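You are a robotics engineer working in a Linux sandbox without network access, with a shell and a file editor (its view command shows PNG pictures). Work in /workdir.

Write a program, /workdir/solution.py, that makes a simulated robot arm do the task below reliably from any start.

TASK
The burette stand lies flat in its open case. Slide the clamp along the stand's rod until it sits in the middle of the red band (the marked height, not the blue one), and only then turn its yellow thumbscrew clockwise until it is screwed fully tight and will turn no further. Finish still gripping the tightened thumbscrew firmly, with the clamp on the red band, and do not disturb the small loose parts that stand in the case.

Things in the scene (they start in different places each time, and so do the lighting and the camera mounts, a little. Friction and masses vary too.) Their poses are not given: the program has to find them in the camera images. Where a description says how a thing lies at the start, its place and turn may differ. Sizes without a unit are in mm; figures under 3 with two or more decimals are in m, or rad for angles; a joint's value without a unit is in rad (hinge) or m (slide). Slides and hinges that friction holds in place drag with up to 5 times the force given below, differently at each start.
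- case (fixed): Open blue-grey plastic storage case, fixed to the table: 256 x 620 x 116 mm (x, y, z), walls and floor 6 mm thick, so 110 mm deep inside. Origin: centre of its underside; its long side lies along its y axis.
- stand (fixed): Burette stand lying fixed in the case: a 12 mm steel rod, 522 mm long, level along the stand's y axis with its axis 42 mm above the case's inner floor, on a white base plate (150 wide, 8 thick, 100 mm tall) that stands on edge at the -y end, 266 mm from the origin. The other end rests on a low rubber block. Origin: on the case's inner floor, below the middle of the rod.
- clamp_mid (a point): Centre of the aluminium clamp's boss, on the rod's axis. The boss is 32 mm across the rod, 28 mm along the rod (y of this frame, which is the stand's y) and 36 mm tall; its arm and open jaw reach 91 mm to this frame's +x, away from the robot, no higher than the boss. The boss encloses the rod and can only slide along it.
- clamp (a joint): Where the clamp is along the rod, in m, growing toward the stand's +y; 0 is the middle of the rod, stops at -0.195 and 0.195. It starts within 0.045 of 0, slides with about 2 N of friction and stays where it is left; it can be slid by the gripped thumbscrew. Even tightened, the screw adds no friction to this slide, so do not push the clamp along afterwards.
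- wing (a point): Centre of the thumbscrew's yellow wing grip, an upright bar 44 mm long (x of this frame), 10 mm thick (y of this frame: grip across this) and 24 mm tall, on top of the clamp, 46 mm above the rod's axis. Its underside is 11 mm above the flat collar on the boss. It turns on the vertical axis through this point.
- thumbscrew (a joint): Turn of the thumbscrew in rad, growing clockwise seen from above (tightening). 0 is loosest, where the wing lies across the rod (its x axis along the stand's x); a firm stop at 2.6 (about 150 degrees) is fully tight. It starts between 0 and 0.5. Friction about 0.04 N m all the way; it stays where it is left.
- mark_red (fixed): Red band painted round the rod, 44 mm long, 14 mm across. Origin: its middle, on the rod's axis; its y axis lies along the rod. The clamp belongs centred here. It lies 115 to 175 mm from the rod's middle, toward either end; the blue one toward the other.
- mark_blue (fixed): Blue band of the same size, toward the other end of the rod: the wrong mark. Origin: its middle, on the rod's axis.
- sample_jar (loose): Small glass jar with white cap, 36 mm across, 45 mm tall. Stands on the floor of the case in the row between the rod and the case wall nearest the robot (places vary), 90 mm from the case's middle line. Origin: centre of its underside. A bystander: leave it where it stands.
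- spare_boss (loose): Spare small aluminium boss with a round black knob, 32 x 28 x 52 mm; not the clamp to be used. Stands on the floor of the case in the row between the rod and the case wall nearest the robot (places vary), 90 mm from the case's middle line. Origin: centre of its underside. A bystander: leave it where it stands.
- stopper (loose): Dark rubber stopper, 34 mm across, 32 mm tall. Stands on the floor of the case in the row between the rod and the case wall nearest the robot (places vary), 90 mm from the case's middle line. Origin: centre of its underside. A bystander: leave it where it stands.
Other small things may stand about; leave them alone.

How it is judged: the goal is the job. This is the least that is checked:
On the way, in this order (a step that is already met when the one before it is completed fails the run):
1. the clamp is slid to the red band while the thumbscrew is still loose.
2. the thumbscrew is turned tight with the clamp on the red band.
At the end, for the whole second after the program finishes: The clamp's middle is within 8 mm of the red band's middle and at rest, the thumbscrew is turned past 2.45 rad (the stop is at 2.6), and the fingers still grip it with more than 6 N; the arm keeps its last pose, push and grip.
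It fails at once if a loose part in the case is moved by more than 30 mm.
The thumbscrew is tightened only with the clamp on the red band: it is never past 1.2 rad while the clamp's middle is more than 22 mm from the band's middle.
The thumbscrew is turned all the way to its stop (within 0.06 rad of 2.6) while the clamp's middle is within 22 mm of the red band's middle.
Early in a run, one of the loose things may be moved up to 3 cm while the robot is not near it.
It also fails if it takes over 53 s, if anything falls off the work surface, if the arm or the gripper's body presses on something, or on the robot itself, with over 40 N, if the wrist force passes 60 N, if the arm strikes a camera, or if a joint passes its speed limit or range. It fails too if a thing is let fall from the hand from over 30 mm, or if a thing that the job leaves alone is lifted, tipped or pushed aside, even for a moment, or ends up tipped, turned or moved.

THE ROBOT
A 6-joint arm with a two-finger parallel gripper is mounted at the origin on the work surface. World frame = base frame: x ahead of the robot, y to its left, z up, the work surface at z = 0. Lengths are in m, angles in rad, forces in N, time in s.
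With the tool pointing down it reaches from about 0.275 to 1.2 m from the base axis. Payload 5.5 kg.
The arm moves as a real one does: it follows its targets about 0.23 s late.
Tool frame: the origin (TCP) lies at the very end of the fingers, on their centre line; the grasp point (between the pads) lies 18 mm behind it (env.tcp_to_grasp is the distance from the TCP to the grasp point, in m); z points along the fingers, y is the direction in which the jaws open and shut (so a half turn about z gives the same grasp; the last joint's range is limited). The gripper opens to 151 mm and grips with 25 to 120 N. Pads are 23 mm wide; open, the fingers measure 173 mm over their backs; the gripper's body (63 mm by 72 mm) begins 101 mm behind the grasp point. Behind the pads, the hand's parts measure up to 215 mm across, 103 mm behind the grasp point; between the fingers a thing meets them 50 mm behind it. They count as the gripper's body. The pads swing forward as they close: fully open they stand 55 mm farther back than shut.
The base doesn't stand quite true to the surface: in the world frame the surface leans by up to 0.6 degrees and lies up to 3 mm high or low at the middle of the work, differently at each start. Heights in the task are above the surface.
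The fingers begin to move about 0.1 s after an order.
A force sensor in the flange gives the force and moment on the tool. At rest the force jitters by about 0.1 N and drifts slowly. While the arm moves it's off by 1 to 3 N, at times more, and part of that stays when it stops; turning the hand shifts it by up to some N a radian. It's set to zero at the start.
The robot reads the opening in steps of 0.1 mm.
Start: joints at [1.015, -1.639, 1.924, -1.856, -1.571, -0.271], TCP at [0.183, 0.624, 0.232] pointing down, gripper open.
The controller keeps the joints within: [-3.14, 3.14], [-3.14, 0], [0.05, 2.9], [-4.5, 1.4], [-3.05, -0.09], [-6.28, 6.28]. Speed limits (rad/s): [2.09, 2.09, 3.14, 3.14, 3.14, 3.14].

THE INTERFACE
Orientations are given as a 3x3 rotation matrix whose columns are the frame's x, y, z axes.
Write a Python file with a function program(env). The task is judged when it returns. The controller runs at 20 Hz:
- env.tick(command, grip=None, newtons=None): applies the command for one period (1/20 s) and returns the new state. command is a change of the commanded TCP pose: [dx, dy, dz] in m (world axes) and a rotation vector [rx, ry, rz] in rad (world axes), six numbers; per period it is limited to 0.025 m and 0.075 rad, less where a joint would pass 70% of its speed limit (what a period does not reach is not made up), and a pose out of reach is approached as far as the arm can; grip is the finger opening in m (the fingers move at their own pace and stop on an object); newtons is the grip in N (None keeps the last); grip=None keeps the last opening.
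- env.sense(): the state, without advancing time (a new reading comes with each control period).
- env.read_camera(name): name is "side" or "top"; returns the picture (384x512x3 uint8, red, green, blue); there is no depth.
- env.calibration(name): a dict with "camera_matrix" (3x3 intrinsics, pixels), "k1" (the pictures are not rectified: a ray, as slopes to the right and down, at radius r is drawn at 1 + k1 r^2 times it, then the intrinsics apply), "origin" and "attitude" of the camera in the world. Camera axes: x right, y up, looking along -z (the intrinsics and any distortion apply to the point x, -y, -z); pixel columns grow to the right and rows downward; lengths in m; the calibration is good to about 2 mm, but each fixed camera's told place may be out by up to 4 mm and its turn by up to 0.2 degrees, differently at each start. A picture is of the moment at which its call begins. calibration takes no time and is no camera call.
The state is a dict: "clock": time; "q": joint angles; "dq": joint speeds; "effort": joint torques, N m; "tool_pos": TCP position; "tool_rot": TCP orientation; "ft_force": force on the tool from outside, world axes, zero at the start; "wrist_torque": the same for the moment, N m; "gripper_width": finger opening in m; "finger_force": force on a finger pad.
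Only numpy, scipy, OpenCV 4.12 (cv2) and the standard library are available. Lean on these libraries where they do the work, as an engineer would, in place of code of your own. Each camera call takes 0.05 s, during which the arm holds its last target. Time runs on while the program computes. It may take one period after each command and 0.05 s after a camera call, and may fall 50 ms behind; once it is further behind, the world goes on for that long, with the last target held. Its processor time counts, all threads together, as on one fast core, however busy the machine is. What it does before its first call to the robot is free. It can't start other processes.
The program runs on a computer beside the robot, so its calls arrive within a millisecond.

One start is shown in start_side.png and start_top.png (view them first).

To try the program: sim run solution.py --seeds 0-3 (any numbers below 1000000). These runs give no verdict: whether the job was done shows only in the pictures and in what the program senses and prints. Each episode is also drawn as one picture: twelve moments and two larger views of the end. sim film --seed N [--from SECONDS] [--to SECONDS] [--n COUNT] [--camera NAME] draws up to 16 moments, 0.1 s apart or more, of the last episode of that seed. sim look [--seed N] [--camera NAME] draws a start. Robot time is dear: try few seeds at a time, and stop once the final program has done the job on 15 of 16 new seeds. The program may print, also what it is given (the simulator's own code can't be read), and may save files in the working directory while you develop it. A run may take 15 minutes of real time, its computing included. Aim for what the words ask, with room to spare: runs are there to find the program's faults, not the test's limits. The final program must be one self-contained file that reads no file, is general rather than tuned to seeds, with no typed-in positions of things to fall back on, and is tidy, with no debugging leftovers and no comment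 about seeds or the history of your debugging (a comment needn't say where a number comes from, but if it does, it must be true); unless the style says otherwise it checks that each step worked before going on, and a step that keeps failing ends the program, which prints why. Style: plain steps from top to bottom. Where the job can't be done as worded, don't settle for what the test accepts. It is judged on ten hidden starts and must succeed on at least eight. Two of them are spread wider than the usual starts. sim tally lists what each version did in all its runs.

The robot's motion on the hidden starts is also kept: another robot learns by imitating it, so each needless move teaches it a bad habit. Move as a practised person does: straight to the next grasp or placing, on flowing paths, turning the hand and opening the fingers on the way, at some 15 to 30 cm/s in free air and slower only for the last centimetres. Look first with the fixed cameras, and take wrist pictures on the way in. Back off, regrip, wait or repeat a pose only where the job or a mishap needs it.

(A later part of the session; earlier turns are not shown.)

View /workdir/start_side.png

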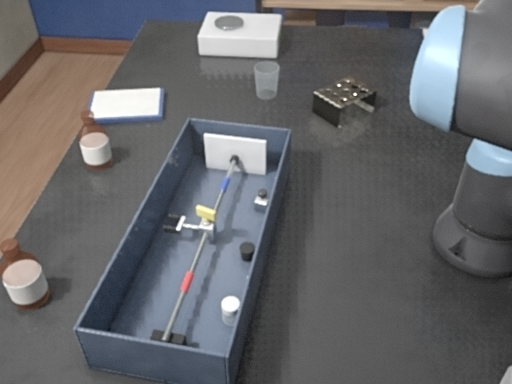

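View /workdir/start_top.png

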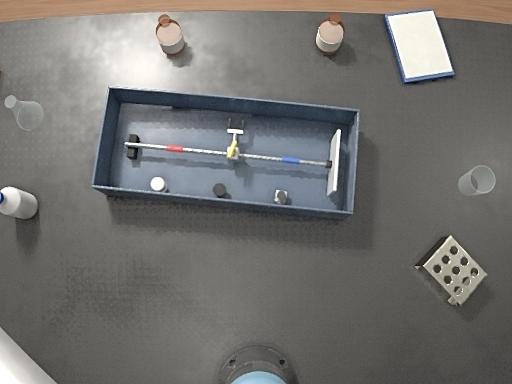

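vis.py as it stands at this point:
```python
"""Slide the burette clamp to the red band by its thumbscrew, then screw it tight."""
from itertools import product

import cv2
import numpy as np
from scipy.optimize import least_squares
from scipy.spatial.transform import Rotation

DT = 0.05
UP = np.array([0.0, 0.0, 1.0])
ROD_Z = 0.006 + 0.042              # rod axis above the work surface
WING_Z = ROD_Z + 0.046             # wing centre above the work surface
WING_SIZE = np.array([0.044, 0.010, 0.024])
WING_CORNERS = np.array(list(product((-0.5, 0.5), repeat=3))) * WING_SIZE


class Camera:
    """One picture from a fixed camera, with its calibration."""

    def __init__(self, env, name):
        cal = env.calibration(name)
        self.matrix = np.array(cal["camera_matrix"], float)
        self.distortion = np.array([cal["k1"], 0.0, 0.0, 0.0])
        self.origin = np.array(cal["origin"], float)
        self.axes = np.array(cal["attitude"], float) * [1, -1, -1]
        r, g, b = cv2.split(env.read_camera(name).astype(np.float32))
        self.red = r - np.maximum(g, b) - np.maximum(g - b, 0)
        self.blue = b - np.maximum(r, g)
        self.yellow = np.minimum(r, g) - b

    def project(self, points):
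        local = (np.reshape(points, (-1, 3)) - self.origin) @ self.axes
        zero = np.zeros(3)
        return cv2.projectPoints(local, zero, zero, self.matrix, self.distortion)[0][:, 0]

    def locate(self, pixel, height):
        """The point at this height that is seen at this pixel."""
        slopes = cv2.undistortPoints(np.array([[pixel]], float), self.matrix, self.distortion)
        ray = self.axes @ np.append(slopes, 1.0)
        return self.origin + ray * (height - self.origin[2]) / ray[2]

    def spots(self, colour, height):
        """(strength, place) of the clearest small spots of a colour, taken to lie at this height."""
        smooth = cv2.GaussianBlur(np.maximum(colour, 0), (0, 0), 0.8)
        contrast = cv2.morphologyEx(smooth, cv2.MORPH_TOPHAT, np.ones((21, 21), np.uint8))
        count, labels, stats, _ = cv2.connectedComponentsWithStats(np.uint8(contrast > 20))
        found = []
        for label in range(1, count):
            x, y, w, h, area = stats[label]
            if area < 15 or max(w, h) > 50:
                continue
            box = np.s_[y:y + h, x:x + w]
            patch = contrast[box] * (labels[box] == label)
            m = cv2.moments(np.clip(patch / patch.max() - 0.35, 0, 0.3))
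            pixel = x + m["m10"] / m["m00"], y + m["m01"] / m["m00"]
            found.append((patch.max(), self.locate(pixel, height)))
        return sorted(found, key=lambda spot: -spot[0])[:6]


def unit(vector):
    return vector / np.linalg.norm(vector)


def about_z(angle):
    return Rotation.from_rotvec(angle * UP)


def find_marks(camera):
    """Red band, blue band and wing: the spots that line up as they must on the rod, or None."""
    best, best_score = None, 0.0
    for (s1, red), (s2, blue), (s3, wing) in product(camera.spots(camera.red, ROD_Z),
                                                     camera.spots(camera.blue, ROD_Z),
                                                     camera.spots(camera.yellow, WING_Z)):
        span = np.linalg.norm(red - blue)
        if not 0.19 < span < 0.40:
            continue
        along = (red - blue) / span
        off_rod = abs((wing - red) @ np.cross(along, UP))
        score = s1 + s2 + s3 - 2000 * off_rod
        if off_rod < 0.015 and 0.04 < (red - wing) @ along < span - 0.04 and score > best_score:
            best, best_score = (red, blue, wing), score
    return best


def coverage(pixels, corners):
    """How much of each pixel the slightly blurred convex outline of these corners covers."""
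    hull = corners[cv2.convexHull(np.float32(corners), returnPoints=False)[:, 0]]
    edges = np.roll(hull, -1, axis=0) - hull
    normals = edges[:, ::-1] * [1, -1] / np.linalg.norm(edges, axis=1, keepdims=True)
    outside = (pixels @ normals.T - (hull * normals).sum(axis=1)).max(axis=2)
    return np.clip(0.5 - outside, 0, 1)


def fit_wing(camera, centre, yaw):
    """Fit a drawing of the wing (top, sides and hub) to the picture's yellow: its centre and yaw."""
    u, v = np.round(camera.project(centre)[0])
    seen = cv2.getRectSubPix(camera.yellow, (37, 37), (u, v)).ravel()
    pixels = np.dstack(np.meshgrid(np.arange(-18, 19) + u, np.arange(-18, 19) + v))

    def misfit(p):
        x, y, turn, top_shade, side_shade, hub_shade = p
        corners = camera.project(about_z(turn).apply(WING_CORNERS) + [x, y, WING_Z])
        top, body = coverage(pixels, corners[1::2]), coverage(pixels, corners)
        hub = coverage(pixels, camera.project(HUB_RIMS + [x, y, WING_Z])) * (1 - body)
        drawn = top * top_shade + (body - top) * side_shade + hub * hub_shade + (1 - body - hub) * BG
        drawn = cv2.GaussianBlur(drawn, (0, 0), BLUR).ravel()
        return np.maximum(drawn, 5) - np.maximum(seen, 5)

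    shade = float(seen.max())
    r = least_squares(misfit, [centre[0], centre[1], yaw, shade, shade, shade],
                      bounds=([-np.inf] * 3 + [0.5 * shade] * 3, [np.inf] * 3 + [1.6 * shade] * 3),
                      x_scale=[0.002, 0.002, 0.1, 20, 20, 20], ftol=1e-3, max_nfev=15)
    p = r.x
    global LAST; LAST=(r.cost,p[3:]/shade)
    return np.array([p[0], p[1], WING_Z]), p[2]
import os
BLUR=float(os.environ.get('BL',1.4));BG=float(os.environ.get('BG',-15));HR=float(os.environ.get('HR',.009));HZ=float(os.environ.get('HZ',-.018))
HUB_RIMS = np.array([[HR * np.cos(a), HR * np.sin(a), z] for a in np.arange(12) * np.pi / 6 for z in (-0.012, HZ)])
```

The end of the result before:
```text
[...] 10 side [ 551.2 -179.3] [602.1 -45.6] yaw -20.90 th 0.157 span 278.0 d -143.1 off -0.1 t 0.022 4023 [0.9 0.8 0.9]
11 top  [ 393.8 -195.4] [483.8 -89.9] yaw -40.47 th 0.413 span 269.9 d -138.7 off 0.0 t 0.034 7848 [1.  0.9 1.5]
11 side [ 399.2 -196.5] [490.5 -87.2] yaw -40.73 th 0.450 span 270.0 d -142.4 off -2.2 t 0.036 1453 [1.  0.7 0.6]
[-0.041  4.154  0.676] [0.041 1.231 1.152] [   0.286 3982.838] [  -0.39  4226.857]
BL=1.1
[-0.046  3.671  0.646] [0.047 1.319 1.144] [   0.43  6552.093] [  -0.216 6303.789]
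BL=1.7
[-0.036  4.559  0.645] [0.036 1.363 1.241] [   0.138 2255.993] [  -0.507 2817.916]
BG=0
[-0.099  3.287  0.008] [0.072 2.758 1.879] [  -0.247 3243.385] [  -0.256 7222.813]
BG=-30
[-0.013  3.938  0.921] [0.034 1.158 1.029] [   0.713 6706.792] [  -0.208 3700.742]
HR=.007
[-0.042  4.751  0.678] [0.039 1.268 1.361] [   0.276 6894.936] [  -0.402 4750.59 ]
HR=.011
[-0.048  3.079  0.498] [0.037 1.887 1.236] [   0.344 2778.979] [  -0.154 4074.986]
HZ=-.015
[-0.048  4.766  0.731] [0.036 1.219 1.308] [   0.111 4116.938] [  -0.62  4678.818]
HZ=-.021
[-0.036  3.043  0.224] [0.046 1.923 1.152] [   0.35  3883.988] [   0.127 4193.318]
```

```bash
cd /workdir; python3 - <<'E'
s=open('vis.py').read()
s=s[:s.index('def coverage')]+'''def fit_wing(camera, centre, yaw):
    """Fit the wing's outline to the yellow in the picture; returns its centre and yaw."""
    u, v = np.round(camera.project(centre)[0])
    seen = cv2.getRectSubPix(camera.yellow, (37, 37), (u, v)).ravel()
    seen = np.clip(seen / np.median(seen[seen > 0.5 * seen.max()]), 0, 0.8) / 0.8
    pixels = np.dstack(np.meshgrid(np.arange(-18, 19) + u, np.arange(-18, 19) + v)).reshape(-1, 2)

    def misfit(p):
        corners = camera.project(about_z(p[2]).apply(WING_CORNERS) + [p[0], p[1], WING_Z])
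        hull = corners[cv2.convexHull(np.float32(corners), returnPoints=False)[:, 0]]
        edges = np.roll(hull, -1, axis=0) - hull
        normals = edges[:, ::-1] * [1, -1] / np.linalg.norm(edges, axis=1, keepdims=True)
        outside = (pixels @ normals.T - (hull * normals).sum(axis=1)).max(axis=1)
        return np.clip(0.5 - (outside - p[3]) / 2, 0, 1) - seen

    p = least_squares(misfit, [centre[0], centre[1], yaw, 0.0], x_scale=[0.002, 0.002, 0.1, 1],
                      loss="soft_l1", f_scale=0.2, ftol=1e-4, max_nfev=15).x
    return np.array([p[0], p[1], WING_Z]), p[2]
'''
open('vis.py','w').write(s)
E
cat > mot.py <<'E'


def profile(length, speed, accel):
    n = 1
    T = length / speed + speed / accel
    box = np.ones(max(1,int(np.ceil(length / speed / DT))))
    v = np.convolve(box, np.hanning(int(speed / accel / DT) + 3)[1:-1])
    return length * np.cumsum(v) / v.sum()

def program(env):
    top, side = Camera(env, "top"), Camera(env, "side")
    red, blue, wing = find_marks(top); r2, b2, _ = find_marks(side)
    a = unit(red - blue); sg=np.sign(a[1]); a*=sg
    x = np.cross(a, UP); yaw0 = np.arctan2(x[1], x[0])
    wing, wy = fit_wing(top, wing, yaw0 - .25)
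    d = (red - wing) @ a; th = np.clip(yaw0 - wy, .03, .5)
    red = .65 * red + .35 * r2; blue = .65 * blue + .35 * b2
    a = unit(red - blue) * sg; x = np.cross(a, UP); yaw0 = np.arctan2(x[1], x[0])
    goal = red - d * a; goal[2] = 0.080
    env.note(a=a, x=x, yaw0=yaw0, red=red, d=d, th=th, goal=goal)
    s = env.sense(); pos = s['tool_pos'].copy(); yaw = np.arctan2(s['tool_rot'][1, 0], s['tool_rot'][0, 0])
    def go(p, y, **k):
        nonlocal pos, yaw, s
        s = env.tick(np.r_[p - pos, 0, 0, y - yaw], **k); pos = p.copy(); yaw = y
    t = np.linspace(0, 1, 200)[:, None]; via = np.r_[goal[:2], pos[2]]
    path = via + (1 - t) ** 3 * (pos - via) + t ** 3 * (goal - via)
    L = np.r_[0, np.cumsum(np.linalg.norm(np.diff(path, axis=0), axis=1))]
    y0 = yaw
    for l in profile(L[-1], .28, .35):
        f = min(1, l / (L[-1] - .06))
        go(np.array([np.interp(l, L, c) for c in path.T]), y0 + (yaw0 - th - y0) * (f+f*f-f**3), grip=.04, newtons=40)
    for _ in range(8): go(pos, yaw)
    for _ in range(25): go(pos, yaw, grip=0)
    f0 = s['ft_force'] * 0
    off = np.zeros(3)
    def give():
        f = s['ft_force'] - f0
        for ax in (x, UP):
            c = f @ ax; off[:] += ax * np.clip((c - np.clip(c, -3, 3)) * 5e-6, -3e-4, 3e-4)
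    for l in profile(abs(d), .15, .3):
        give(); go(goal + a * np.sign(d) * l + off, yaw)
    for _ in range(8): give(); go(goal + a * d + off, yaw)
    env.snap('slid')
    y0 = yaw
    for l in profile(2.5 - th, 1.0, 2):
        give(); go(goal + a * d + off, y0 - l)
    for _ in range(30):
        give(); go(goal + a * d + off, yaw - .006)
        if abs(s['wrist_torque'][2]) > .6: break
    for _ in range(20): go(pos, yaw)
E
cat > wrap.py <<'E'


_program = program
class _Env:
    def __init__(s, e): s.e = e; s.log = []; s.d = {}; s.pics = []
    def __getattr__(s, n): return getattr(s.e, n)
    def tick(s, c, grip=None, newtons=None):
        st = s.e.tick(c, grip=grip, newtons=newtons); s.log.append((np.array(c), grip, st)); return st
    def read_camera(s, n):
        im = s.e.read_camera(n); s.d.setdefault(n, (im, s.e.calibration(n))); s.pics.append((n, len(s.log), im)); return im
    def note(s, **k): s.d.update(k)
    def snap(s, tag):
        s.d[tag] = {n: (s.e.read_camera(n), s.e.calibration(n)) for n in ('top', 'side')}
def program(env):
    import pickle
    e = _Env(env)
    try:
        _program(e)
        e.d['n'] = len(e.log)
        for _ in range(20): e.tick(np.zeros(6))
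        e.snap('end')
        if LEAVE:
            for _ in range(12): e.e.tick(np.zeros(6), grip=.04)
            for v in np.hanning(20): e.e.tick([0, 0, .016 * v, 0, 0, 0])
            g = np.array([.2, .6, .25]) - e.e.sense()['tool_pos']; g[2] = 0; h = np.hanning(60)
            for v in h / h.sum(): e.e.tick(np.r_[g * v, 0, 0, 0])
            e.snap('left')
    finally:
        k = int(abs(env.calibration('top')['origin'][0]) * 1e7)
        pickle.dump(dict(e.d, log=e.log, pics=e.pics), open(f'logs/{k}.pkl', 'wb')); print('log', k)
E
mkdir -p logs; (cat vis.py mot.py wrap.py; echo LEAVE=1) > dev.py; sim run dev.py --seeds 0-1; python3 -c "import matplotlib"
```

```text
seed 0: ran (19.8 s)
  peaks (forces smoothed over 0.04 s; joint_speed as a share of its limit): {'wrist_N': 18.94, 'joint_speed': 0.44}
  printed:
    log 2679331
seed 1: ran (19.75 s)
  peaks (forces smoothed over 0.04 s; joint_speed as a share of its limit): {'wrist_N': 24.56, 'joint_speed': 0.44}
  printed:
    log 2628519
seed 0 drawn, picture: /workdir/pics/film_14_0.png
seed 1 drawn, picture: /workdir/pics/film_14_1.png
2 run
Traceback (most recent call last):
  File "<string>", line 1, in <module>
    import matplotlib
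ModuleNotFoundError: No module named 'matplotlib'
```

View /workdir/pics/film_14_0.png

```bash
cd /workdir; cat > pl.py <<'E'
import pickle,sys,numpy as np
d=pickle.load(open(f'logs/{sys.argv[1]}.pkl','rb'));lo,hi,st=map(int,sys.argv[2:5])
B=np.array([d['x'],d['a'],[0,0,1]]);print('d',d['d'],'th',d['th'])
for i,(c,g,s) in list(enumerate(d['log']))[lo:hi:st]:
    R=s['tool_rot'];th=(d['yaw0']-np.arctan2(R[1,0],R[0,0])+3)%(2*np.pi)-3
    print(i,'%.2f'%s['clock'],'p %.1f %.1f %.1f'%tuple(1e3*B@(s['tool_pos']-d['red'])),'th %.3f'%th,'F %.1f %.1f %.1f'%tuple(B@s['ft_force']),'T %.2f %.2f %.3f'%tuple(B@s['wrist_torque']),'w %.1f f %.1f'%(1e3*s['gripper_width'],s['finger_force']))
E
python3 pl.py 2679331 0 82 6; python3 pl.py 2679331 82 118 1;python3 pl.py 2679331 118 300 3; python3 pl.py 2628519 74 100 1;python3 pl.py 2628519 100 300 4
cat > crops.py <<'E'
from vis import *
import pickle,sys
class E:
    def __init__(s,d):s.d=d
    def calibration(s,n):return s.d[n][1]
    def read_camera(s,n):return s.d[n][0]
rows=[]
for k in sys.argv[1:]:
    d=pickle.load(open(f'logs/{k}.pkl','rb'));row=[]
    for t in('slid','end','left'):
        if t not in d:continue
        for n in('top','side'):
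            u,v=Camera(E(d[t]),n).project(d['red']+[0,0,.02])[0].round()
            row.append(cv2.resize(cv2.getRectSubPix(d[t][n][0],(81,81),(u,v)),None,fx=4,fy=4,interpolation=cv2.INTER_CUBIC)[...,::-1])
    rows.append(np.hstack(row))
cv2.imwrite('z.png',np.vstack(rows))
E
python3 crops.py 2679331 2628519
```

View /workdir/z.png

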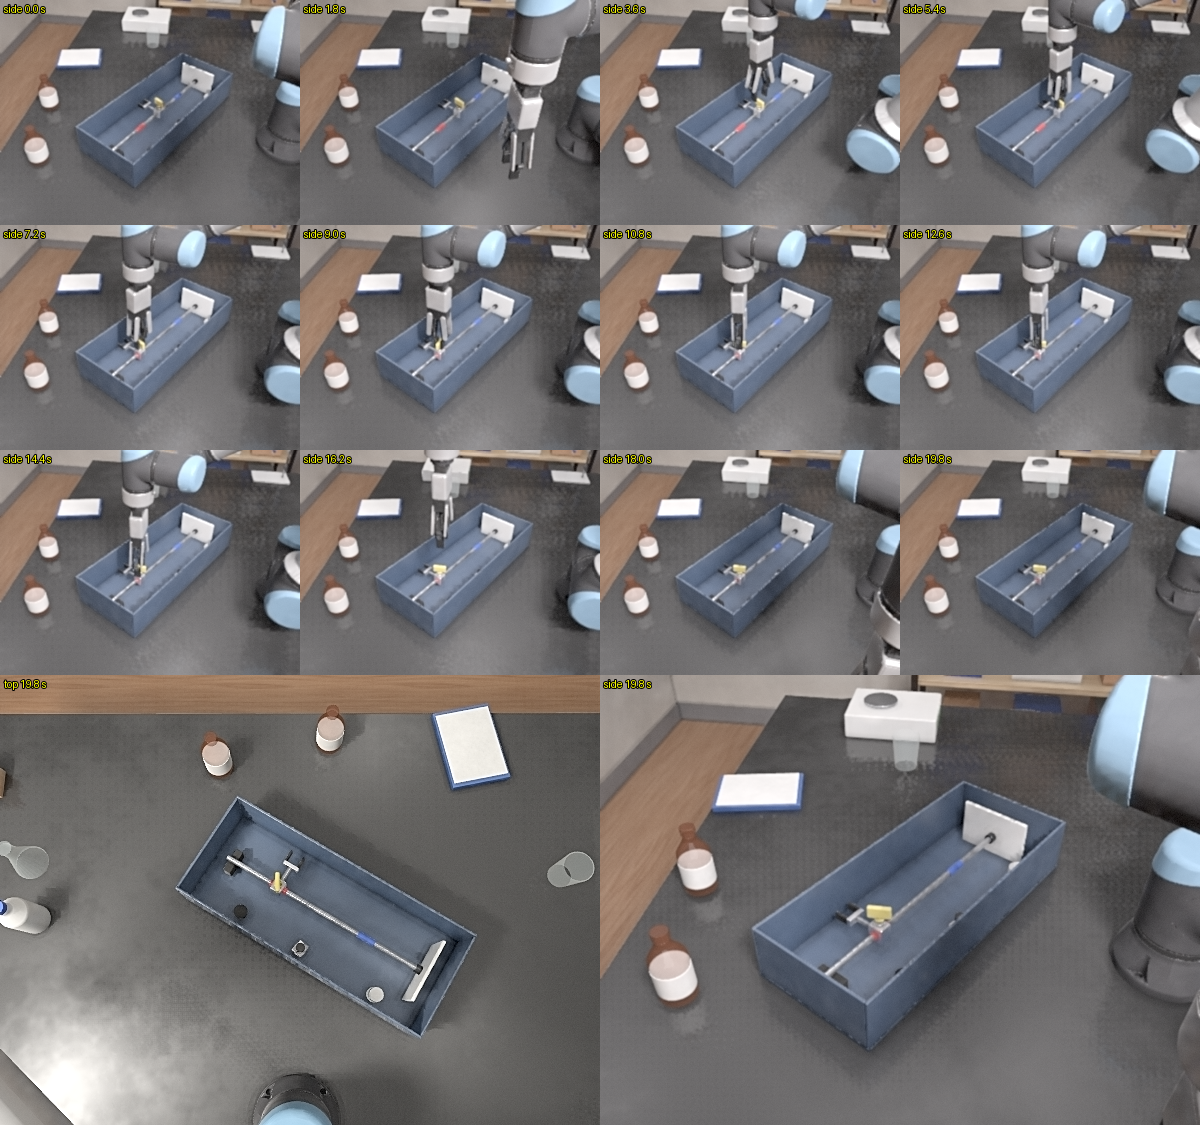

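```text
d 0.11451831918307483 th 0.15523403609018638
0 0.15 p -594.1 321.6 184.0 th -1.833 F -0.1 0.0 -0.0 T -0.01 -0.00 0.001 w 150.8 f 0.0
6 0.45 p -592.6 320.5 184.0 th -1.828 F -0.4 0.3 0.2 T 0.04 0.08 0.000 w 118.8 f 0.0
12 0.75 p -571.5 305.3 184.1 th -1.758 F -1.8 -0.3 0.4 T 0.12 0.15 -0.007 w 64.5 f 0.0
18 1.05 p -517.3 266.4 184.5 th -1.562 F 0.6 0.9 0.1 T 0.05 -0.00 -0.006 w 40.0 f 0.0
24 1.35 p -451.4 218.4 184.5 th -1.300 F 1.1 1.1 -1.9 T 0.01 -0.08 -0.015 w 40.0 f 0.0
30 1.65 p -384.4 169.4 184.1 th -1.018 F 3.3 1.2 0.8 T 0.01 -0.14 -0.027 w 40.0 f 0.0
36 1.95 p -317.5 120.4 183.3 th -0.736 F 6.1 0.2 -0.9 T -0.03 -0.16 -0.028 w 40.0 f 0.0
42 2.25 p -250.7 71.4 181.7 th -0.470 F 6.0 -1.6 1.0 T -0.08 -0.19 -0.055 w 40.0 f 0.0
48 2.55 p -184.0 22.5 178.7 th -0.233 F 6.1 -2.9 -0.2 T -0.10 -0.23 -0.058 w 40.0 f 0.0
54 2.85 p -117.4 -26.3 172.5 th -0.042 F 7.3 -4.5 0.8 T -0.16 -0.21 -0.066 w 40.0 f 0.0
60 3.15 p -52.2 -74.1 155.8 th 0.089 F 6.9 -4.1 0.3 T -0.21 -0.25 -0.077 w 40.0 f 0.0
66 3.45 p -8.2 -107.0 104.1 th 0.147 F 7.0 -5.7 1.4 T -0.29 -0.36 -0.076 w 40.0 f 0.0
72 3.75 p -0.5 -113.9 50.1 th 0.155 F 6.6 -5.0 -1.2 T -0.21 -0.23 -0.071 w 40.0 f 0.0
78 4.05 p -0.1 -114.5 33.8 th 0.155 F 6.5 -4.8 -0.1 T -0.17 -0.21 -0.075 w 40.0 f 0.0
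d 0.11451831918307483 th 0.15523403609018638
82 4.25 p -0.0 -114.5 32.3 th 0.155 F 6.8 -4.7 0.4 T -0.18 -0.22 -0.087 w 40.0 f 0.0
83 4.30 p -0.0 -114.5 32.2 th 0.155 F 6.8 -4.7 0.2 T -0.18 -0.22 -0.078 w 40.0 f 0.0
84 4.35 p -0.0 -114.5 32.1 th 0.155 F 6.8 -4.9 0.1 T -0.18 -0.22 -0.077 w 40.0 f 0.0
85 4.40 p -0.0 -114.5 32.1 th 0.155 F 6.5 -4.9 0.1 T -0.19 -0.22 -0.085 w 40.0 f 0.0
86 4.45 p -0.0 -114.5 32.0 th 0.155 F 6.7 -4.7 -0.1 T -0.19 -0.23 -0.078 w 33.6 f 0.0
87 4.50 p -0.0 -114.5 32.0 th 0.155 F 6.8 -4.8 0.0 T -0.18 -0.22 -0.082 w 25.8 f 0.0
88 4.55 p -0.0 -114.6 32.0 th 0.155 F 4.0 -15.3 5.0 T -4.58 0.87 -0.066 w 17.8 f 5.6
89 4.60 p 0.2 -114.9 32.3 th 0.155 F -5.0 -9.6 18.5 T -2.20 4.54 -0.085 w 13.2 f 40.7
90 4.65 p 0.1 -114.8 32.4 th 0.155 F -2.8 -9.9 15.7 T -2.23 3.50 -0.085 w 13.2 f 40.5
91 4.70 p 0.1 -114.8 32.4 th 0.155 F -2.8 -9.9 15.5 T -2.23 3.46 -0.097 w 13.2 f 40.5
92 4.75 p 0.1 -114.8 32.4 th 0.155 F -2.5 -10.1 15.7 T -2.23 3.46 -0.094 w 13.2 f 40.5
93 4.80 p 0.1 -114.8 32.4 th 0.155 F -2.6 -9.9 15.3 T -2.24 3.44 -0.096 w 13.2 f 40.5
94 4.85 p 0.1 -114.8 32.4 th 0.155 F -2.5 -10.2 15.4 T -2.23 3.45 -0.095 w 13.2 f 40.5
95 4.90 p 0.1 -114.8 32.4 th 0.155 F -2.6 -9.9 15.4 T -2.22 3.44 -0.093 w 13.2 f 40.5
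96 4.95 p 0.1 -114.8 32.4 th 0.155 F -2.6 -9.9 15.4 T -2.23 3.44 -0.088 w 13.2 f 40.5
97 5.00 p 0.1 -114.8 32.4 th 0.155 F -2.8 -10.0 15.5 T -2.23 3.45 -0.097 w 13.2 f 40.5
98 5.05 p 0.1 -114.8 32.4 th 0.155 F -2.8 -10.1 15.5 T -2.24 3.44 -0.094 w 13.2 f 40.5
99 5.10 p 0.1 -114.8 32.4 th 0.155 F -2.6 -10.1 15.4 T -2.24 3.44 -0.089 w 13.2 f 40.5
100 5.15 p 0.1 -114.8 32.4 th 0.155 F -2.7 -10.0 15.4 T -2.24 3.44 -0.091 w 13.2 f 40.5
101 5.20 p 0.1 -114.8 32.4 th 0.155 F -2.8 -10.1 15.3 T -2.23 3.45 -0.093 w 13.2 f 40.5
102 5.25 p 0.1 -114.8 32.4 th 0.155 F -2.7 -10.3 15.4 T -2.24 3.44 -0.094 w 13.2 f 40.5
103 5.30 p 0.1 -114.8 32.4 th 0.155 F -2.6 -9.9 15.3 T -2.24 3.45 -0.087 w 13.2 f 40.5
104 5.35 p 0.1 -114.8 32.4 th 0.155 F -2.7 -9.8 15.7 T -2.23 3.45 -0.097 w 13.2 f 40.5
105 5.40 p 0.1 -114.8 32.4 th 0.155 F -2.8 -10.0 15.4 T -2.23 3.45 -0.091 w 13.2 f 40.5
106 5.45 p 0.1 -114.8 32.4 th 0.155 F -2.7 -10.0 15.5 T -2.22 3.45 -0.094 w 13.2 f 40.5
107 5.50 p 0.1 -114.8 32.4 th 0.155 F -2.7 -10.1 15.2 T -2.23 3.45 -0.099 w 13.2 f 40.5
108 5.55 p 0.1 -114.8 32.4 th 0.155 F -2.6 -10.1 15.7 T -2.24 3.44 -0.091 w 13.2 f 40.5
109 5.60 p 0.1 -114.8 32.4 th 0.155 F -2.6 -10.3 15.3 T -2.24 3.45 -0.085 w 13.2 f 40.5
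110 5.65 p 0.1 -114.8 32.4 th 0.155 F -2.8 -10.1 15.5 T -2.25 3.42 -0.092 w 13.2 f 40.4
111 5.70 p 0.1 -114.8 32.4 th 0.155 F -2.7 -10.5 15.0 T -2.39 3.38 -0.090 w 13.2 f 40.4
112 5.75 p 0.1 -114.7 32.4 th 0.155 F -2.2 -12.0 14.6 T -2.96 3.33 -0.094 w 13.2 f 40.3
113 5.80 p 0.1 -114.5 32.4 th 0.155 F -2.2 -14.3 14.1 T -3.90 3.27 -0.085 w 13.2 f 40.3
114 5.85 p 0.1 -113.8 32.5 th 0.155 F -1.6 -14.6 13.3 T -3.96 3.14 -0.076 w 13.2 f 40.2
115 5.90 p 0.1 -112.4 32.5 th 0.155 F -1.1 -15.7 13.2 T -4.06 3.03 -0.085 w 13.2 f 40.1
116 5.95 p 0.0 -110.2 32.5 th 0.156 F -0.5 -15.1 12.3 T -4.12 2.94 -0.080 w 13.2 f 40.1
117 6.00 p 0.0 -107.1 32.5 th 0.156 F -0.6 -14.7 11.3 T -4.17 2.82 -0.082 w 13.2 f 40.0
d 0.11451831918307483 th 0.15523403609018638
118 6.05 p 0.0 -103.2 32.5 th 0.156 F -1.0 -15.8 10.7 T -4.23 2.82 -0.080 w 13.2 f 39.9
121 6.20 p 0.0 -87.0 32.6 th 0.156 F -1.5 -15.8 10.9 T -4.28 3.09 -0.074 w 13.2 f 39.9
124 6.35 p -0.0 -67.2 32.7 th 0.155 F -2.5 -16.0 11.8 T -4.28 3.40 -0.088 w 13.2 f 40.0
127 6.50 p -0.0 -46.2 32.8 th 0.155 F -3.6 -16.4 11.0 T -4.27 3.58 -0.082 w 13.2 f 40.0
130 6.65 p -0.1 -26.2 32.9 th 0.155 F -1.8 -14.7 11.0 T -4.11 3.49 -0.103 w 13.2 f 40.0
133 6.80 p -0.2 -11.3 32.9 th 0.155 F -1.6 -14.6 9.8 T -3.91 3.01 -0.092 w 13.2 f 39.9
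136 6.95 p -0.2 -4.0 33.1 th 0.155 F -0.5 -14.4 9.8 T -3.82 2.58 -0.089 w 13.2 f 40.0
139 7.10 p -0.3 -1.6 33.1 th 0.155 F 0.5 -14.1 7.7 T -3.80 2.16 -0.088 w 13.1 f 40.0
142 7.25 p -0.3 -0.9 33.2 th 0.155 F 1.4 -14.2 5.8 T -3.80 1.83 -0.080 w 13.1 f 40.1
145 7.50 p -0.3 -0.7 33.2 th 0.156 F 2.5 -14.3 4.7 T -3.81 1.53 -0.075 w 13.1 f 40.2
148 7.65 p -0.3 -0.7 33.2 th 0.165 F 2.8 -14.4 4.1 T -3.79 1.40 0.002 w 13.1 f 40.2
151 7.80 p -0.3 -0.7 33.2 th 0.212 F 2.8 -14.1 3.9 T -3.82 1.31 0.049 w 13.1 f 40.2
154 7.95 p -0.3 -0.7 33.2 th 0.312 F 2.4 -15.2 3.9 T -3.83 1.27 0.046 w 13.1 f 40.2
157 8.10 p -0.3 -0.7 33.2 th 0.444 F 2.8 -15.4 3.8 T -3.83 1.25 0.039 w 13.1 f 40.3
160 8.25 p -0.4 -0.7 33.2 th 0.589 F 2.9 -16.9 3.4 T -3.86 1.30 0.037 w 13.1 f 40.3
163 8.40 p -0.4 -0.7 33.2 th 0.737 F 1.8 -17.3 4.1 T -3.87 1.39 0.038 w 13.1 f 40.3
166 8.55 p -0.4 -0.7 33.2 th 0.887 F 1.2 -17.8 3.4 T -3.88 1.51 0.041 w 13.1 f 40.3
169 8.70 p -0.4 -0.7 33.2 th 1.036 F 0.5 -18.6 4.2 T -3.90 1.67 0.044 w 13.1 f 40.3
172 8.85 p -0.5 -0.7 33.2 th 1.186 F -1.5 -18.5 3.5 T -3.90 1.86 0.047 w 13.1 f 40.3
175 9.00 p -0.5 -0.7 33.2 th 1.335 F -1.9 -19.6 5.1 T -3.91 2.07 0.043 w 13.1 f 40.4
178 9.15 p -0.5 -0.7 33.2 th 1.485 F -2.9 -18.6 5.1 T -3.88 2.29 0.045 w 13.1 f 40.4
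181 9.30 p -0.6 -0.7 33.2 th 1.635 F -4.3 -19.4 4.5 T -3.90 2.50 0.053 w 13.1 f 40.4
184 9.45 p -0.6 -0.7 33.2 th 1.784 F -5.4 -18.9 5.6 T -3.86 2.67 0.054 w 13.1 f 40.5
187 9.60 p -0.7 -0.7 33.2 th 1.934 F -5.3 -18.8 6.0 T -3.79 2.76 0.061 w 13.1 f 40.5
190 9.75 p -0.8 -0.7 33.2 th 2.084 F -7.0 -18.6 4.5 T -3.63 2.76 0.071 w 13.1 f 40.4
193 9.90 p -0.8 -0.6 33.2 th 2.232 F -8.4 -17.2 3.8 T -3.42 2.70 0.065 w 13.1 f 40.4
196 10.05 p -0.9 -0.6 33.3 th 2.363 F -8.3 -15.6 3.0 T -3.20 2.53 0.073 w 13.1 f 40.3
199 10.20 p -0.9 -0.6 33.3 th 2.448 F -7.8 -15.7 2.0 T -3.06 2.30 0.066 w 13.0 f 40.3
202 10.35 p -1.0 -0.6 33.3 th 2.486 F -6.7 -15.7 1.7 T -2.97 2.04 0.071 w 13.0 f 40.3
205 10.50 p -1.0 -0.6 33.3 th 2.509 F -6.4 -14.8 1.4 T -2.88 1.81 0.073 w 13.0 f 40.3
208 10.65 p -1.0 -0.6 33.3 th 2.528 F -5.5 -14.8 1.1 T -2.83 1.58 0.073 w 13.0 f 40.4
211 10.80 p -1.0 -0.6 33.3 th 2.546 F -5.7 -15.0 0.4 T -2.78 1.41 0.073 w 13.0 f 40.4
214 10.95 p -1.1 -0.6 33.3 th 2.564 F -5.0 -14.3 -0.3 T -2.71 1.27 0.064 w 13.0 f 40.4
217 11.10 p -1.1 -0.6 33.3 th 2.582 F -4.7 -14.7 -0.8 T -2.69 1.13 0.076 w 13.0 f 40.4
220 11.25 p -1.1 -0.6 33.3 th 2.600 F -4.9 -14.2 -0.9 T -2.66 1.03 0.067 w 13.0 f 40.4
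223 11.40 p -1.1 -0.5 33.3 th 2.618 F -4.6 -14.1 -1.0 T -2.60 0.93 0.068 w 13.0 f 40.4
226 11.55 p -1.1 -0.5 33.3 th 2.636 F -4.3 -13.4 -1.3 T -2.56 0.81 0.163 w 13.0 f 40.5
229 11.70 p -1.1 -0.5 33.3 th 2.654 F -4.0 -13.7 -1.5 T -2.53 0.70 0.269 w 13.0 f 40.5
232 11.85 p -1.1 -0.5 33.3 th 2.670 F -3.6 -13.5 -1.8 T -2.46 0.58 0.361 w 13.0 f 40.5
235 12.00 p -1.1 -0.5 33.4 th 2.677 F -3.2 -13.0 -2.2 T -2.40 0.50 0.397 w 13.0 f 40.5
238 12.15 p -1.1 -0.5 33.4 th 2.679 F -3.2 -13.0 -2.2 T -2.41 0.50 0.409 w 13.0 f 40.5
241 12.30 p -1.1 -0.5 33.4 th 2.680 F -3.5 -13.0 -2.3 T -2.42 0.49 0.416 w 13.0 f 40.5
244 12.45 p -1.1 -0.5 33.4 th 2.680 F -3.4 -13.1 -2.1 T -2.42 0.50 0.407 w 13.0 f 40.5
247 12.60 p -1.1 -0.5 33.4 th 2.680 F -3.2 -12.9 -2.1 T -2.41 0.49 0.422 w 13.0 f 40.5
250 12.75 p -1.1 -0.5 33.4 th 2.680 F -3.5 -13.1 -2.0 T -2.40 0.49 0.415 w 13.0 f 40.5
253 12.90 p -1.1 -0.5 33.4 th 2.680 F -3.5 -12.8 -2.0 T -2.41 0.51 0.414 w 13.0 f 40.5
256 13.05 p -1.1 -0.5 33.4 th 2.680 F -3.4 -13.0 -2.1 T -2.41 0.50 0.407 w 13.0 f 40.5
259 13.20 p -1.1 -0.5 33.4 th 2.680 F -3.4 -12.9 -2.0 T -2.42 0.50 0.410 w 13.0 f 40.5
262 13.35 p -1.1 -0.5 33.4 th 2.680 F -3.4 -13.0 -2.0 T -2.42 0.50 0.414 w 13.0 f 40.5
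265 13.50 p -1.1 -0.5 33.4 th 2.680 F -3.4 -13.0 -2.1 T -2.41 0.50 0.413 w 13.0 f 40.5
268 13.65 p -1.1 -0.5 33.4 th 2.680 F -3.5 -12.9 -2.1 T -2.40 0.50 0.405 w 13.0 f 40.5
d -0.164387840862243 th 0.13296291529165896
74 3.85 p -0.1 164.4 32.7 th 0.133 F -3.1 1.5 -0.2 T -0.01 0.03 -0.008 w 40.0 f 0.0
75 3.90 p -0.0 164.4 32.5 th 0.133 F -3.6 1.4 0.3 T -0.01 0.02 -0.004 w 40.0 f 0.0
76 3.95 p -0.0 164.4 32.3 th 0.133 F -3.4 1.1 0.2 T -0.01 0.02 -0.001 w 40.0 f 0.0
77 4.00 p -0.0 164.4 32.2 th 0.133 F -3.3 1.4 0.3 T -0.01 0.03 -0.009 w 40.0 f 0.0
78 4.05 p -0.0 164.4 32.1 th 0.133 F -3.5 1.4 0.3 T -0.00 0.03 -0.005 w 40.0 f 0.0
79 4.10 p -0.0 164.4 32.1 th 0.133 F -3.5 1.4 0.1 T -0.00 0.02 -0.002 w 40.0 f 0.0
80 4.15 p 0.0 164.4 32.1 th 0.133 F -3.3 1.2 0.1 T -0.01 0.03 -0.012 w 33.6 f 0.0
81 4.20 p 0.0 164.4 32.0 th 0.133 F -3.4 1.3 0.2 T -0.01 0.02 -0.008 w 25.8 f 0.0
82 4.25 p 0.1 164.0 32.2 th 0.133 F -8.6 -8.8 8.4 T -3.53 2.12 -0.057 w 17.9 f 3.9
83 4.30 p 0.1 163.6 32.5 th 0.133 F -11.4 -8.1 17.3 T -3.02 3.10 0.060 w 10.0 f 12.9
84 4.35 p 0.3 163.6 32.8 th 0.133 F -13.7 -2.8 17.1 T -1.78 3.92 0.127 w 7.9 f 42.1
85 4.40 p 0.2 163.6 32.8 th 0.133 F -13.0 -3.1 16.0 T -1.80 3.71 0.128 w 7.9 f 41.9
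86 4.45 p 0.2 163.6 32.8 th 0.133 F -13.0 -3.1 15.8 T -1.81 3.67 0.113 w 7.9 f 41.9
87 4.50 p 0.2 163.6 32.8 th 0.133 F -12.8 -3.0 16.0 T -1.81 3.66 0.121 w 7.9 f 41.9
88 4.55 p 0.2 163.6 32.8 th 0.133 F -12.9 -3.0 15.7 T -1.81 3.67 0.115 w 7.9 f 41.9
89 4.60 p 0.2 163.6 32.8 th 0.133 F -12.8 -3.1 15.6 T -1.82 3.66 0.115 w 7.9 f 41.9
90 4.65 p 0.2 163.6 32.8 th 0.133 F -13.0 -3.2 15.8 T -1.80 3.66 0.123 w 7.9 f 41.9
91 4.70 p 0.2 163.6 32.8 th 0.133 F -13.1 -3.0 15.8 T -1.81 3.66 0.119 w 7.9 f 41.9
92 4.75 p 0.2 163.6 32.8 th 0.133 F -12.8 -2.9 15.8 T -1.81 3.66 0.120 w 7.9 f 41.9
93 4.80 p 0.2 163.6 32.8 th 0.133 F -12.7 -2.9 15.8 T -1.80 3.65 0.127 w 7.9 f 41.9
94 4.85 p 0.2 163.6 32.8 th 0.133 F -12.8 -3.0 15.7 T -1.81 3.66 0.119 w 7.9 f 41.9
95 4.90 p 0.2 163.6 32.8 th 0.133 F -13.0 -3.0 15.9 T -1.81 3.66 0.128 w 7.9 f 41.9
96 4.95 p 0.2 163.6 32.8 th 0.133 F -12.9 -3.1 15.8 T -1.81 3.67 0.120 w 7.9 f 41.9
97 5.00 p 0.2 163.6 32.8 th 0.133 F -13.0 -3.1 15.8 T -1.81 3.66 0.120 w 7.9 f 41.9
98 5.05 p 0.2 163.6 32.8 th 0.133 F -13.0 -3.0 15.8 T -1.81 3.66 0.120 w 7.9 f 41.9
99 5.10 p 0.2 163.6 32.8 th 0.133 F -12.9 -2.8 15.5 T -1.81 3.66 0.116 w 7.9 f 41.9
d -0.164387840862243 th 0.13296291529165896
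100 5.15 p 0.2 163.6 32.8 th 0.133 F -12.9 -3.0 15.9 T -1.80 3.66 0.119 w 7.9 f 41.9
104 5.35 p 0.2 163.6 32.8 th 0.133 F -12.8 -3.0 15.5 T -1.79 3.63 0.110 w 7.9 f 41.9
108 5.55 p 0.2 163.0 32.8 th 0.133 F -10.0 8.8 15.7 T 2.84 2.63 0.111 w 7.9 f 42.1
112 5.75 p 0.1 152.4 32.9 th 0.132 F -6.3 10.4 10.4 T 3.08 1.37 0.090 w 7.9 f 41.2
116 5.95 p 0.1 128.8 32.9 th 0.132 F -5.9 10.0 6.8 T 3.13 0.63 0.106 w 7.9 f 40.6
120 6.15 p 0.0 100.2 32.9 th 0.133 F -3.0 9.6 4.8 T 3.12 -0.03 0.106 w 7.9 f 40.8
124 6.35 p 0.0 70.6 32.9 th 0.133 F -2.8 9.4 2.5 T 3.12 -0.55 0.104 w 7.8 f 41.0
128 6.55 p 0.0 40.9 32.8 th 0.133 F -0.8 10.3 2.4 T 3.07 -0.93 0.115 w 7.8 f 40.9
132 6.75 p 0.0 16.0 32.8 th 0.133 F 0.6 8.0 0.8 T 2.81 -1.48 0.117 w 7.8 f 41.1
136 6.95 p -0.0 4.2 32.8 th 0.133 F 1.4 8.4 -0.3 T 2.64 -2.02 0.113 w 7.8 f 41.3
140 7.15 p -0.0 1.3 32.8 th 0.133 F 2.1 8.2 -0.9 T 2.62 -2.22 0.094 w 7.8 f 41.3
144 7.45 p -0.0 0.8 32.8 th 0.133 F 2.1 8.0 -1.1 T 2.63 -2.26 0.087 w 7.8 f 41.3
148 7.65 p -0.0 0.7 32.8 th 0.142 F 2.1 7.7 -1.1 T 2.62 -2.27 0.123 w 7.8 f 41.4
152 7.85 p -0.0 0.7 32.8 th 0.216 F 2.1 9.1 -1.6 T 2.61 -2.40 0.141 w 7.8 f 41.4
156 8.05 p 0.0 0.7 32.8 th 0.372 F 2.7 9.8 -2.9 T 2.56 -2.84 0.127 w 7.8 f 41.4
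160 8.25 p 0.2 0.7 32.8 th 0.561 F 4.0 9.9 -3.9 T 2.52 -3.58 0.126 w 7.8 f 41.5
164 8.45 p 0.3 0.7 32.9 th 0.757 F 7.7 9.9 -5.8 T 2.48 -4.52 0.115 w 7.8 f 41.5
168 8.65 p 0.6 0.8 32.9 th 0.954 F 9.3 10.7 -7.2 T 2.44 -5.50 0.093 w 7.7 f 41.6
172 8.85 p 0.9 0.8 32.9 th 1.151 F 12.0 10.8 -8.0 T 2.41 -6.40 0.082 w 7.7 f 41.7
176 9.05 p 1.2 0.7 32.9 th 1.348 F 14.8 11.6 -8.9 T 2.39 -7.09 0.067 w 7.7 f 41.6
180 9.25 p 1.6 0.7 32.9 th 1.545 F 16.3 12.5 -8.3 T 2.40 -7.62 0.053 w 7.7 f 41.5
184 9.45 p 2.0 0.6 32.9 th 1.743 F 17.4 13.3 -8.8 T 2.36 -8.09 0.056 w 7.7 f 41.5
188 9.65 p 2.4 0.6 32.9 th 1.940 F 19.2 12.0 -8.6 T 2.12 -8.43 0.030 w 7.7 f 41.5
192 9.85 p 2.8 0.4 32.9 th 2.137 F 19.9 11.4 -8.2 T 1.66 -8.56 0.019 w 7.7 f 41.4
196 10.05 p 3.2 0.2 32.8 th 2.325 F 21.6 10.2 -7.4 T 1.04 -8.42 0.017 w 7.7 f 41.5
200 10.25 p 3.4 0.1 32.8 th 2.448 F 18.8 9.3 -6.1 T 0.71 -7.62 -0.010 w 7.7 f 42.0
204 10.45 p 3.6 -0.0 32.8 th 2.494 F 16.2 9.5 -2.7 T 0.71 -6.41 0.003 w 7.7 f 42.8
208 10.65 p 3.8 -0.1 32.7 th 2.521 F 13.8 9.2 -1.5 T 0.70 -5.44 0.002 w 7.7 f 43.6
212 10.85 p 3.9 -0.1 32.7 th 2.545 F 11.9 9.5 0.3 T 0.65 -4.70 0.009 w 7.7 f 44.0
216 11.05 p 4.0 -0.1 32.7 th 2.570 F 10.4 9.1 1.2 T 0.57 -4.10 0.004 w 7.7 f 44.3
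220 11.25 p 4.1 -0.2 32.7 th 2.594 F 9.3 8.4 1.8 T 0.45 -3.63 0.011 w 7.7 f 44.6
224 11.45 p 4.2 -0.2 32.7 th 2.618 F 8.4 7.8 2.5 T 0.32 -3.21 0.275 w 7.7 f 46.5
228 11.65 p 4.2 -0.3 32.7 th 2.641 F 7.2 7.6 3.3 T 0.21 -2.83 0.654 w 7.7 f 52.2
232 11.85 p 4.3 -0.3 32.7 th 2.661 F 6.2 7.5 4.3 T 0.14 -2.50 0.892 w 7.8 f 56.1
236 12.05 p 4.3 -0.3 32.7 th 2.666 F 6.2 7.4 4.2 T 0.14 -2.44 0.947 w 7.8 f 57.2
240 12.25 p 4.3 -0.3 32.7 th 2.667 F 6.4 7.5 4.2 T 0.14 -2.42 0.962 w 7.8 f 57.5
244 12.45 p 4.3 -0.3 32.7 th 2.667 F 6.3 7.3 4.4 T 0.15 -2.43 0.961 w 7.8 f 57.2
248 12.65 p 4.3 -0.3 32.7 th 2.667 F 6.3 7.6 4.5 T 0.15 -2.44 0.955 w 7.8 f 57.2
252 12.85 p 4.3 -0.3 32.7 th 2.667 F 6.4 7.6 4.5 T 0.16 -2.43 0.951 w 7.8 f 57.2
256 13.05 p 4.3 -0.3 32.7 th 2.667 F 6.1 7.4 4.5 T 0.15 -2.43 0.955 w 7.8 f 57.2
260 13.25 p 4.3 -0.3 32.7 th 2.667 F 6.3 7.5 4.4 T 0.15 -2.43 0.956 w 7.8 f 57.2
264 13.45 p 4.3 -0.3 32.7 th 2.667 F 6.3 7.3 4.3 T 0.16 -2.42 0.958 w 7.8 f 57.2
268 13.65 p 4.3 -0.3 32.7 th 2.667 F 6.4 7.5 4.4 T 0.15 -2.42 0.957 w 7.8 f 57.2
```

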